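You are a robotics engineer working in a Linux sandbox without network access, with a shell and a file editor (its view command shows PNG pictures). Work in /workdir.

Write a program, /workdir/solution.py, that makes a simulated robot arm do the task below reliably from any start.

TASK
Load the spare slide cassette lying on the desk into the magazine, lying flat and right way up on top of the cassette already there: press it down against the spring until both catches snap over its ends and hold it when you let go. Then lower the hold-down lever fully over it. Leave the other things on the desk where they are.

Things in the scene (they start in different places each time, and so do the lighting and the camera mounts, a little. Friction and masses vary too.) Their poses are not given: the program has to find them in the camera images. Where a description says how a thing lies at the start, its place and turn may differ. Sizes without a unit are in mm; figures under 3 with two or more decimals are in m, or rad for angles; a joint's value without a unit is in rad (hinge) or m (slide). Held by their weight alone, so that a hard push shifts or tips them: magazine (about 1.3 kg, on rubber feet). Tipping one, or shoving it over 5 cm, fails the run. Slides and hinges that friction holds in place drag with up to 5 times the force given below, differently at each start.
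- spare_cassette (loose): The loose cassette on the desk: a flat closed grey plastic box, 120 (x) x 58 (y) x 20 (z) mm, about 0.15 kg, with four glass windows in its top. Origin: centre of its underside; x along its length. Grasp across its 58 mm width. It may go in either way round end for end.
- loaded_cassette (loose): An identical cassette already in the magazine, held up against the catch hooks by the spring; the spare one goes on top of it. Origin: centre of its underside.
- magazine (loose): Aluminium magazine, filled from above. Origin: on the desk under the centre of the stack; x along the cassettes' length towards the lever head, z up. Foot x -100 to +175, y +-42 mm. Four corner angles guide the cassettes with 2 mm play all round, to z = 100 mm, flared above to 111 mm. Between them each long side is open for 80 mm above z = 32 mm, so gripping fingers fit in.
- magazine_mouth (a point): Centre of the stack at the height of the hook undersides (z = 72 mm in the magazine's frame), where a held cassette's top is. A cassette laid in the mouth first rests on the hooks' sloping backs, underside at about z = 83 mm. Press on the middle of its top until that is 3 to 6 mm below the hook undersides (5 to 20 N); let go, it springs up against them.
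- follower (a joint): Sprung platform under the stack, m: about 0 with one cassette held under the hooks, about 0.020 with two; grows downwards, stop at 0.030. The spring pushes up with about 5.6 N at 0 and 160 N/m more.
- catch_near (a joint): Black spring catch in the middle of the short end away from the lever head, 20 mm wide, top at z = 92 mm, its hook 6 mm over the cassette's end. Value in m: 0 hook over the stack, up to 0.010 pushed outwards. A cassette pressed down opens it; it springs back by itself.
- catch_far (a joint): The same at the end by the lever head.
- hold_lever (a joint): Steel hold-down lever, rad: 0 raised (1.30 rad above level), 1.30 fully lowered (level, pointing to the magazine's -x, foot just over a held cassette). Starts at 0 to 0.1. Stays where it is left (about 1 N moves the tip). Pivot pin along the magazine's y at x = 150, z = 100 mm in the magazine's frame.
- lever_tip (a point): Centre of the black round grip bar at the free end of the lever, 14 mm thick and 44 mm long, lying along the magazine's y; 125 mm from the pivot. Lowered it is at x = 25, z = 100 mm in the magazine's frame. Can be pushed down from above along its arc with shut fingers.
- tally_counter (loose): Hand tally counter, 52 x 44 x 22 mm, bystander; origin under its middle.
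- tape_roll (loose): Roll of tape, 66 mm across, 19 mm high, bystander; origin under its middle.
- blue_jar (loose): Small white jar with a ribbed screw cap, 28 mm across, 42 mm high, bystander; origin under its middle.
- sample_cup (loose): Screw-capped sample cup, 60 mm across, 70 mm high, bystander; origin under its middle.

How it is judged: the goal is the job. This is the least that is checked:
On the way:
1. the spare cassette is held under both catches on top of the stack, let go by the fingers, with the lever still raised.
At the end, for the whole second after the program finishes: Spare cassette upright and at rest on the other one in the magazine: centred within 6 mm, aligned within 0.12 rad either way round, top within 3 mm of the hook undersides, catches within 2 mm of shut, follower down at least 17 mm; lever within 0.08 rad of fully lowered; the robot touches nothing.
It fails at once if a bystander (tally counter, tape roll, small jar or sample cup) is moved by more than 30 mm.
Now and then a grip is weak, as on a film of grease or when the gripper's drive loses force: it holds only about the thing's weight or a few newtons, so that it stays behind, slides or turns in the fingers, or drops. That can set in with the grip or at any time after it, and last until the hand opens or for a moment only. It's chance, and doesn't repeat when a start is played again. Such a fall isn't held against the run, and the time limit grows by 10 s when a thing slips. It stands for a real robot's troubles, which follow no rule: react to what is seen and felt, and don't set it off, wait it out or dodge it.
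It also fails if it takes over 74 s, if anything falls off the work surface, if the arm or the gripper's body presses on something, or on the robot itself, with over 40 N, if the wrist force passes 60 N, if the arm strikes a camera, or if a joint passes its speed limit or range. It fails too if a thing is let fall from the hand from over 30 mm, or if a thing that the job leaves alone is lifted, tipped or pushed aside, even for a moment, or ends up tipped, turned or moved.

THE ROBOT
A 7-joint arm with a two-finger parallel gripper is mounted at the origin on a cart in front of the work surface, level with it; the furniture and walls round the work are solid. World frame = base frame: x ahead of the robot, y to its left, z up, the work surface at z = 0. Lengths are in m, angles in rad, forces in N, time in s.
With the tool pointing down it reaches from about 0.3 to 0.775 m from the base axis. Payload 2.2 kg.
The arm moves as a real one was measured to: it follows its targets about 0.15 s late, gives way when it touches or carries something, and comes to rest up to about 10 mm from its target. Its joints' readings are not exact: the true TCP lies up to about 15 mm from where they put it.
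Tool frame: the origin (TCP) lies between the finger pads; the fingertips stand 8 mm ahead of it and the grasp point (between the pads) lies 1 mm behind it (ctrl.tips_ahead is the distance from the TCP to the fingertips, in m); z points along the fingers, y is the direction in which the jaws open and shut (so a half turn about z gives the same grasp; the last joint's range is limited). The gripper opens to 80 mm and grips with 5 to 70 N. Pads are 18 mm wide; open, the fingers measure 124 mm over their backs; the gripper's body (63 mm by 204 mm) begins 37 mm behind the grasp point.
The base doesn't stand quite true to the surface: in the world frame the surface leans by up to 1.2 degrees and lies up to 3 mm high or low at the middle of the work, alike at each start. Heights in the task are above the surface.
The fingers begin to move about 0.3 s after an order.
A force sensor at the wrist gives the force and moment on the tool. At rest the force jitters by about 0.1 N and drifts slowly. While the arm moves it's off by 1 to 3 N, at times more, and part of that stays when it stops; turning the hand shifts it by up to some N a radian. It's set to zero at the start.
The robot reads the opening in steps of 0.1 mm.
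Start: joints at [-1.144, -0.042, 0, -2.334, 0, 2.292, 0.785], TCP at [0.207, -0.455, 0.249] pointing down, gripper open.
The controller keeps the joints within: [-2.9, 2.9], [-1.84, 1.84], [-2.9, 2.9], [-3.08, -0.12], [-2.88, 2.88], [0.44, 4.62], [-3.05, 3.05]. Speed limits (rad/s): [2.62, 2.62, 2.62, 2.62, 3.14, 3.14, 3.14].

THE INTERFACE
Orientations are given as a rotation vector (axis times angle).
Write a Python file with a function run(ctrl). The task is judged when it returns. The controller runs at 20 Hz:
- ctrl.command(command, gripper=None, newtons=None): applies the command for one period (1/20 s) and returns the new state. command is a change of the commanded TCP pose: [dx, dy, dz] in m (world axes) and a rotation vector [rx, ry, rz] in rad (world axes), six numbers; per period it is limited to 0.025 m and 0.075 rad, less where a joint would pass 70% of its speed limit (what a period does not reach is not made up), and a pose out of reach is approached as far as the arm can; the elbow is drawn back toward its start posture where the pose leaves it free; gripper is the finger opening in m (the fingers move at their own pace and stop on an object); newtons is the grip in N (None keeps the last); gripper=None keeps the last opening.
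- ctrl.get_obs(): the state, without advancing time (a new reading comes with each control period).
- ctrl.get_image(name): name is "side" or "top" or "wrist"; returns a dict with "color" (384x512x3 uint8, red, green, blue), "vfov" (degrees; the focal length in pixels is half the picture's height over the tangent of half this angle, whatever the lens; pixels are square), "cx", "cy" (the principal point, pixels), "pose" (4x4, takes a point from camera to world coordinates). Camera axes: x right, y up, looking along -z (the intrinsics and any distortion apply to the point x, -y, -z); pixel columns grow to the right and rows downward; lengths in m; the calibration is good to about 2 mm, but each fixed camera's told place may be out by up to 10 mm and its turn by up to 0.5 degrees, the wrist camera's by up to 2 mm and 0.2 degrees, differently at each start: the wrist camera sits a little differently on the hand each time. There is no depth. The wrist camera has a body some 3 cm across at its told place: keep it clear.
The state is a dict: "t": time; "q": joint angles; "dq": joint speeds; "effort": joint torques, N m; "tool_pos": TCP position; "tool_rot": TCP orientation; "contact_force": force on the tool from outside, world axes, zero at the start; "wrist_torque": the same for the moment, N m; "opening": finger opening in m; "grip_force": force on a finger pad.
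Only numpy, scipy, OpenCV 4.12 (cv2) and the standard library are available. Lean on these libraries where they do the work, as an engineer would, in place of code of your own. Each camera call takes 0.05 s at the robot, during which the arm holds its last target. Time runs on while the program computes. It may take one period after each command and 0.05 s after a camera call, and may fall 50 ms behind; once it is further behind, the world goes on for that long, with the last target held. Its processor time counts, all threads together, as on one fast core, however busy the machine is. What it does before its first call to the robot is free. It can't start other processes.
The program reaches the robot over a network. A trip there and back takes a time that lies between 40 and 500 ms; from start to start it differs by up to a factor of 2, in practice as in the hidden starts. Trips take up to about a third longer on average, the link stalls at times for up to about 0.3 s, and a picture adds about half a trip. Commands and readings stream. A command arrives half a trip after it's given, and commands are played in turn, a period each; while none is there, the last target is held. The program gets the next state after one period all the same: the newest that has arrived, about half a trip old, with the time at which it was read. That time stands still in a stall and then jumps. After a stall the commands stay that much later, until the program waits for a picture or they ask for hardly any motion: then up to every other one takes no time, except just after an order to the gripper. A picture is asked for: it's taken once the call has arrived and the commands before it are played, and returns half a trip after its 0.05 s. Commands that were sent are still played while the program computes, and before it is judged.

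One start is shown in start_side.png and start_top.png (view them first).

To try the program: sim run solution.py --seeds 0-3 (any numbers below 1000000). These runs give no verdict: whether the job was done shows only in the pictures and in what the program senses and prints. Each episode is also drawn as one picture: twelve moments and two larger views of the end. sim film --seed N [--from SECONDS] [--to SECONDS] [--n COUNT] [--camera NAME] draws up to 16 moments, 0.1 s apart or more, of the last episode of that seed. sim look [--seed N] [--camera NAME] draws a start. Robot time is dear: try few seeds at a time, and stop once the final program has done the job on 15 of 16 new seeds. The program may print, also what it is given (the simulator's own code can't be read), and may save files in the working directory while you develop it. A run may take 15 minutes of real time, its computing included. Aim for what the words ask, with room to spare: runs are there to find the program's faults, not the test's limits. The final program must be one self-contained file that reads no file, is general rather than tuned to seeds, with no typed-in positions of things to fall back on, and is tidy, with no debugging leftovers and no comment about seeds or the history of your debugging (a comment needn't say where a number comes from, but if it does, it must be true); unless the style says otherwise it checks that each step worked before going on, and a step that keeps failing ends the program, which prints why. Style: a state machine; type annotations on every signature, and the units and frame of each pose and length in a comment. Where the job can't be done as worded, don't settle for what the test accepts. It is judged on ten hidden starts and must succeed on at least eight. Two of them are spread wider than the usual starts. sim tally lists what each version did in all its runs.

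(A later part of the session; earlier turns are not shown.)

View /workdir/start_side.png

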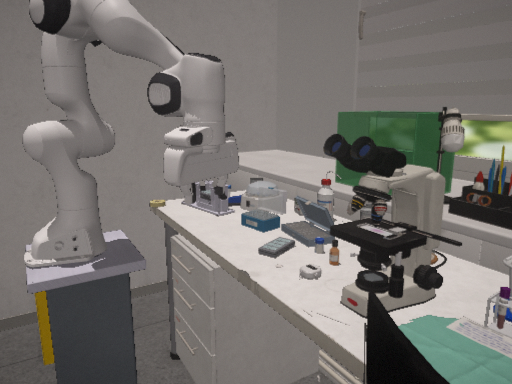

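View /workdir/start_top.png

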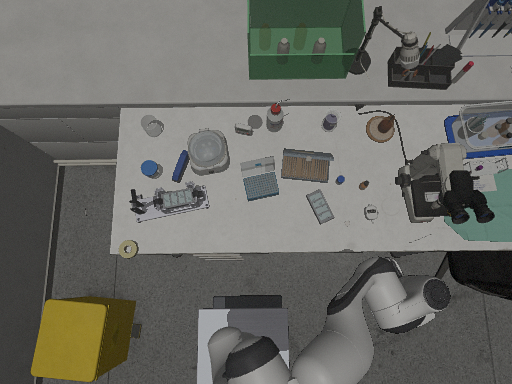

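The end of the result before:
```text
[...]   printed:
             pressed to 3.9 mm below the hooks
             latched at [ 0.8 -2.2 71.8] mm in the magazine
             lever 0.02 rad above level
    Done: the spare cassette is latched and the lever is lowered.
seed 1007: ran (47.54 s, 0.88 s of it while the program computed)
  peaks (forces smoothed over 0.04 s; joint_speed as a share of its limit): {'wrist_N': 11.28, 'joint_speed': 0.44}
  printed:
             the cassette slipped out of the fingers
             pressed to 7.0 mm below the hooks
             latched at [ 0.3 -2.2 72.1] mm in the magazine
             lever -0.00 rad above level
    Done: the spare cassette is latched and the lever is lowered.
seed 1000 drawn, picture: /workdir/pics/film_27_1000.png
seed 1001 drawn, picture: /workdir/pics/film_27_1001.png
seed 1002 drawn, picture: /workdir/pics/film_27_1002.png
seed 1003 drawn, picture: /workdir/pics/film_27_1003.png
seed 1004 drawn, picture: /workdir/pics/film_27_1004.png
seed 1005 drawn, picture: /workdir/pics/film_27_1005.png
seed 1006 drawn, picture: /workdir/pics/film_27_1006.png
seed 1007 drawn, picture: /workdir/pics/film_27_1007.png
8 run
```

```bash
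cd /workdir; sed -n '/seed 1007: ran/,/Done/p' o1; python3 -c "
import cv2,numpy as np
im=[cv2.resize(cv2.imread(f'pics/film_27_{s}.png')[675:],None,fx=.8,fy=.8) for s in range(1000,1008)]
cv2.imwrite('m.png',np.vstack([np.hstack(im[i:i+2]) for i in range(0,8,2)]))"; sim film --seed 1007 --from 12 --to 22 --n 12 --camera wrist
```

View /workdir/m.png

```text
seed 1007: ran (47.54 s, 0.88 s of it while the program computed)
  peaks (forces smoothed over 0.04 s; joint_speed as a share of its limit): {'wrist_N': 11.28, 'joint_speed': 0.44}
  printed:
      0.1 s  FIND_MAGAZINE
      0.4 s  SURVEY_MAGAZINE
      5.4 s  FIND_SPARE
      5.4 s  SIGHT_SPARE
      8.3 s  GRASP_SPARE
     12.6 s  LIFT
             the cassette slipped out of the fingers
     13.7 s  RECOVER
     15.8 s  GRASP_SPARE
     20.6 s  LIFT
     21.6 s  CARRY
     24.7 s  LAY
     29.3 s  INSPECT
     30.8 s  PRESS
             pressed to 7.0 mm below the hooks
     35.4 s  INSPECT
             latched at [ 0.3 -2.2 72.1] mm in the magazine
     36.8 s  LOWER_LEVER
     44.5 s  CHECK_LEVER
             lever -0.00 rad above level
    Done: the spare cassette is latched and the lever is lowered.
picture: /workdir/pics/part_1_1007.png
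```

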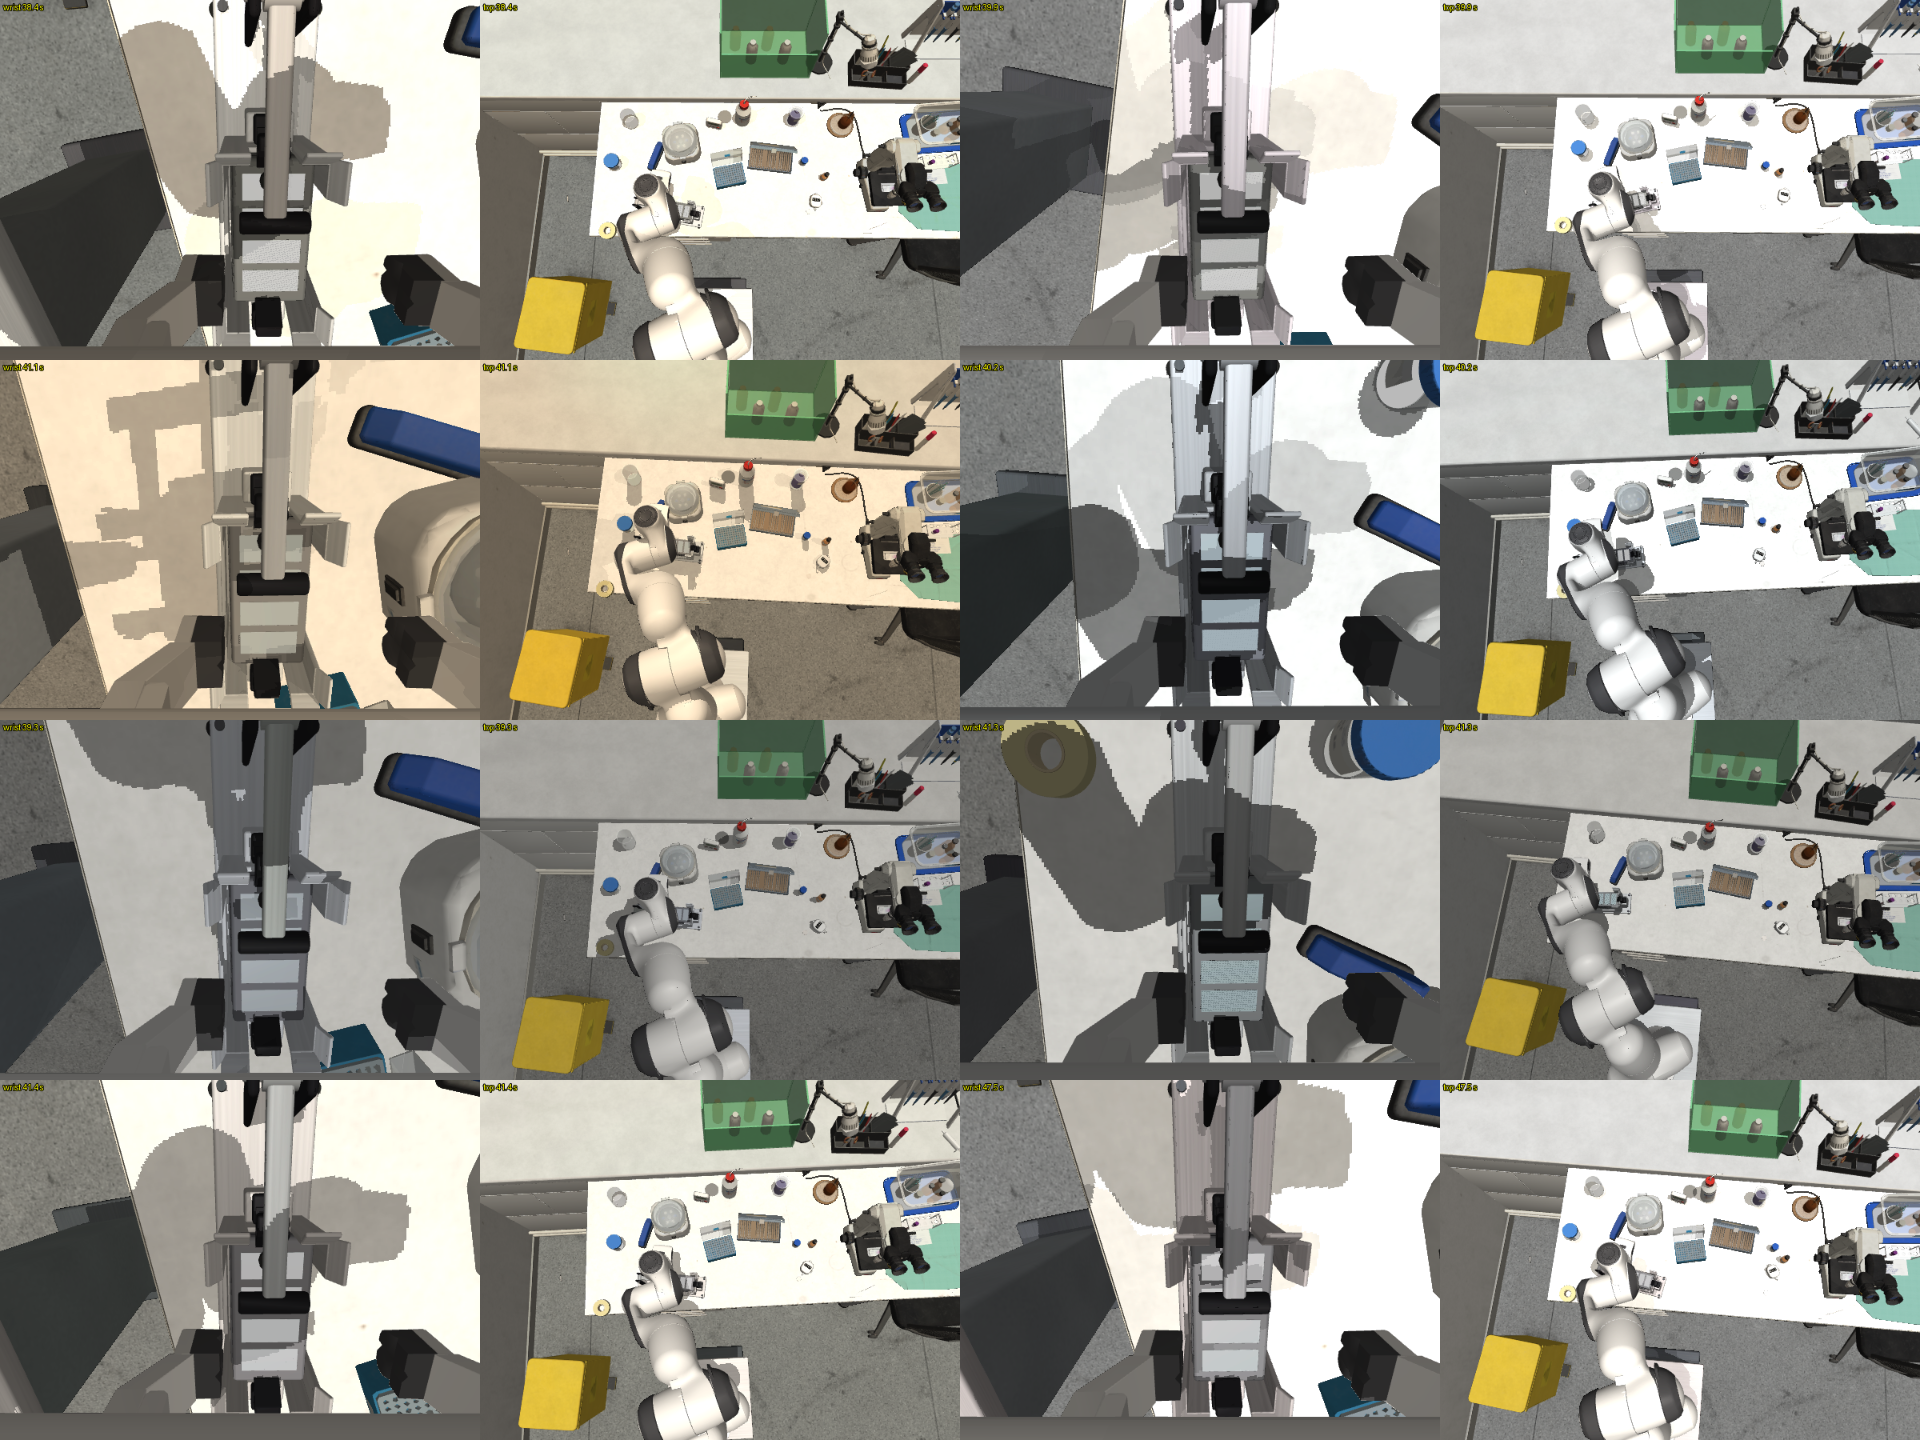

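```bash
cd /workdir; sim run solution.py --seeds 1008-1015 > o2; grep -v '^ *[0-9.]* s  [A-Z_]*$' o2 | grep -v drawn; python3 -c "
import cv2,numpy as np,glob
im=[cv2.resize(cv2.imread(glob.glob(f'pics/film_*_{s}.png')[-1])[675:],None,fx=.8,fy=.8) for s in range(1008,1016)]
cv2.imwrite('m.png',np.vstack([np.hstack(im[i:i+2]) for i in range(0,8,2)]))"
```

View /workdir/m.png

```text
seed 1008: ran (42.49 s, 0.68 s of it while the program computed)
  peaks (forces smoothed over 0.04 s; joint_speed as a share of its limit): {'wrist_N': 10.22, 'joint_speed': 0.3}
  printed:
             pressed to 6.0 mm below the hooks
             latched at [ 0.1 -2.1 72.1] mm in the magazine
             lever -0.00 rad above level
    Done: the spare cassette is latched and the lever is lowered.
seed 1009: ran (39.03 s, 0.62 s of it while the program computed)
  peaks (forces smoothed over 0.04 s; joint_speed as a share of its limit): {'wrist_N': 12.67, 'joint_speed': 0.25}
  printed:
             pressed to 6.6 mm below the hooks
             latched at [-0.3 -2.1 72.3] mm in the magazine
             lever -0.00 rad above level
    Done: the spare cassette is latched and the lever is lowered.
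seed 1010: ran (39.47 s, 0.67 s of it while the program computed)
  peaks (forces smoothed over 0.04 s; joint_speed as a share of its limit): {'wrist_N': 15.87, 'joint_speed': 0.27}
  printed:
             pressed to 7.0 mm below the hooks
             latched at [ 0.1 -2.  71.9] mm in the magazine
             lever -0.00 rad above level
    Done: the spare cassette is latched and the lever is lowered.
seed 1011: ran (38.39 s, 0.59 s of it while the program computed)
  peaks (forces smoothed over 0.04 s; joint_speed as a share of its limit): {'wrist_N': 10.91, 'joint_speed': 0.34}
  printed:
             pressed to 5.0 mm below the hooks
             latched at [ 0.6 -2.2 72. ] mm in the magazine
             lever 0.01 rad above level
    Done: the spare cassette is latched and the lever is lowered.
seed 1012: ran (41.18 s, 0.62 s of it while the program computed)
  peaks (forces smoothed over 0.04 s; joint_speed as a share of its limit): {'wrist_N': 13.07, 'joint_speed': 0.26}
  printed:
             pressed to 6.1 mm below the hooks
             latched at [-0.4 -2.1 72.5] mm in the magazine
             lever -0.00 rad above level
    Done: the spare cassette is latched and the lever is lowered.
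seed 1013: ran (40.04 s, 0.64 s of it while the program computed)
  peaks (forces smoothed over 0.04 s; joint_speed as a share of its limit): {'wrist_N': 10.52, 'joint_speed': 0.26}
  printed:
             pressed to 3.3 mm below the hooks
             latched at [ 0.6 -2.2 72. ] mm in the magazine
             lever 0.01 rad above level
    Done: the spare cassette is latched and the lever is lowered.
seed 1014: ran (41.0 s, 0.66 s of it while the program computed)
  peaks (forces smoothed over 0.04 s; joint_speed as a share of its limit): {'wrist_N': 13.75, 'joint_speed': 0.23}
  printed:
             pressed to 3.9 mm below the hooks
             latched at [-0.  -2.  72.4] mm in the magazine
             lever -0.01 rad above level
    Done: the spare cassette is latched and the lever is lowered.
seed 1015: ran (41.15 s, 0.59 s of it while the program computed)
  peaks (forces smoothed over 0.04 s; joint_speed as a share of its limit): {'wrist_N': 12.29, 'joint_speed': 0.31}
  printed:
             pressed to 4.8 mm below the hooks
             latched at [ 1.1 -2.  72.4] mm in the magazine
             lever 0.02 rad above level
    Done: the spare cassette is latched and the lever is lowered.
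8 run
```

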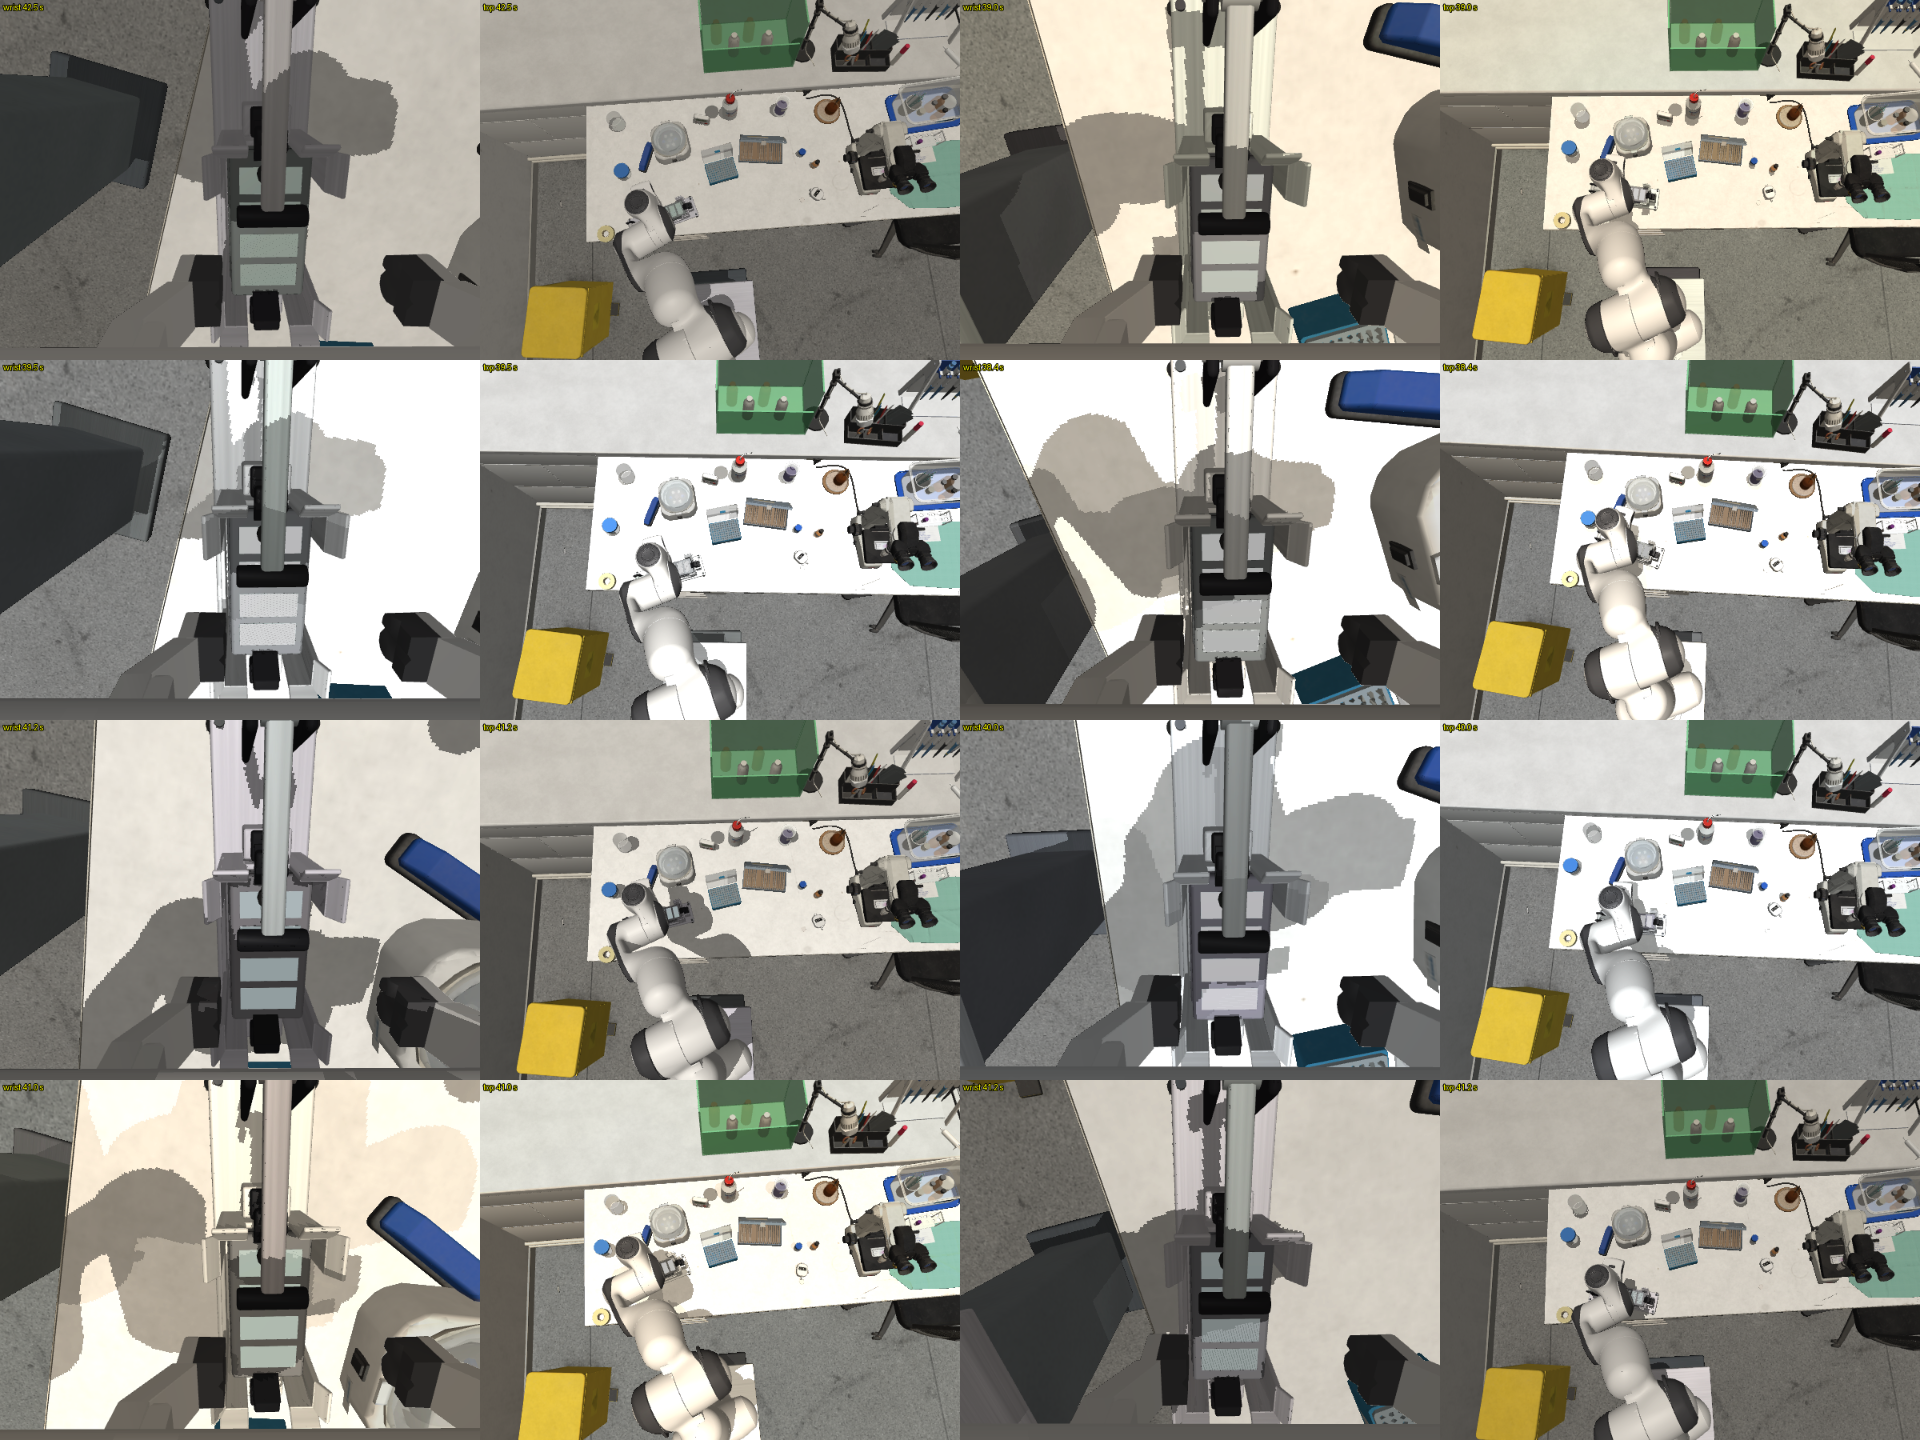

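```bash
cd /workdir; grep -nE "DBG|seed|open\(|pickle" solution.py; python3 - <<'E'
import ast
t=ast.parse(open('/workdir/solution.py').read())
for n in ast.walk(t):
    if isinstance(n,ast.FunctionDef):
        if n.returns is None or any(a.annotation is None and a.arg!='self' for a in n.args.args): print('unannotated',n.name)
E
wc -l solution.py; sim tally | tail -25
```

```text
1027 solution.py
versions 1-2: 3 runs
version 3, p1.py: 1 runs, on seeds 0; peak wrist force 2 N, highest fall 0 mm, largest shift of a thing to be left alone 0 mm
version 4, dev.py: 1 runs, on seeds 0; peak wrist force 11 N, highest fall 0 mm, largest shift of a thing to be left alone 0 mm
version 5, dev.py: 3 runs, on seeds 3-5; peak wrist force 23 N, highest fall 0 mm, largest shift of a thing to be left alone 0 mm
version 6, dev.py: 4 runs, on seeds 5-8; peak wrist force 27 N, highest fall 0 mm, largest shift of a thing to be left alone 0 mm
version 7, inj8.py: 1 runs, on seeds 9; peak wrist force 13 N, highest fall 30 mm, largest shift of a thing to be left alone 0 mm
version 8, inj38.py: 1 runs, on seeds 11; peak wrist force 16 N, highest fall 96 mm, largest shift of a thing to be left alone 0 mm
version 9, inj50.py: 1 runs, on seeds 14; peak wrist force 17 N, highest fall 34 mm, largest shift of a thing to be left alone 0 mm
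version 10, inj58.py: 1 runs, on seeds 13; peak wrist force 12 N, highest fall 26 mm, largest shift of a thing to be left alone 0 mm
version 11, inj90.py: 1 runs, on seeds 15; peak wrist force 14 N, highest fall 22 mm, largest shift of a thing to be left alone 0 mm
version 12, inj52.py: 1 runs, on seeds 12; peak wrist force 14 N, highest fall 10 mm, largest shift of a thing to be left alone 0 mm
version 13, injpb.py: 1 runs, on seeds 20; peak wrist force 13 N, highest fall 0 mm, largest shift of a thing to be left alone 0 mm
version 14, solution.py as it stands: 16 runs, on seeds 1000-1015; peak wrist force 16 N, highest fall 0 mm, largest shift of a thing to be left alone 0 mm
```

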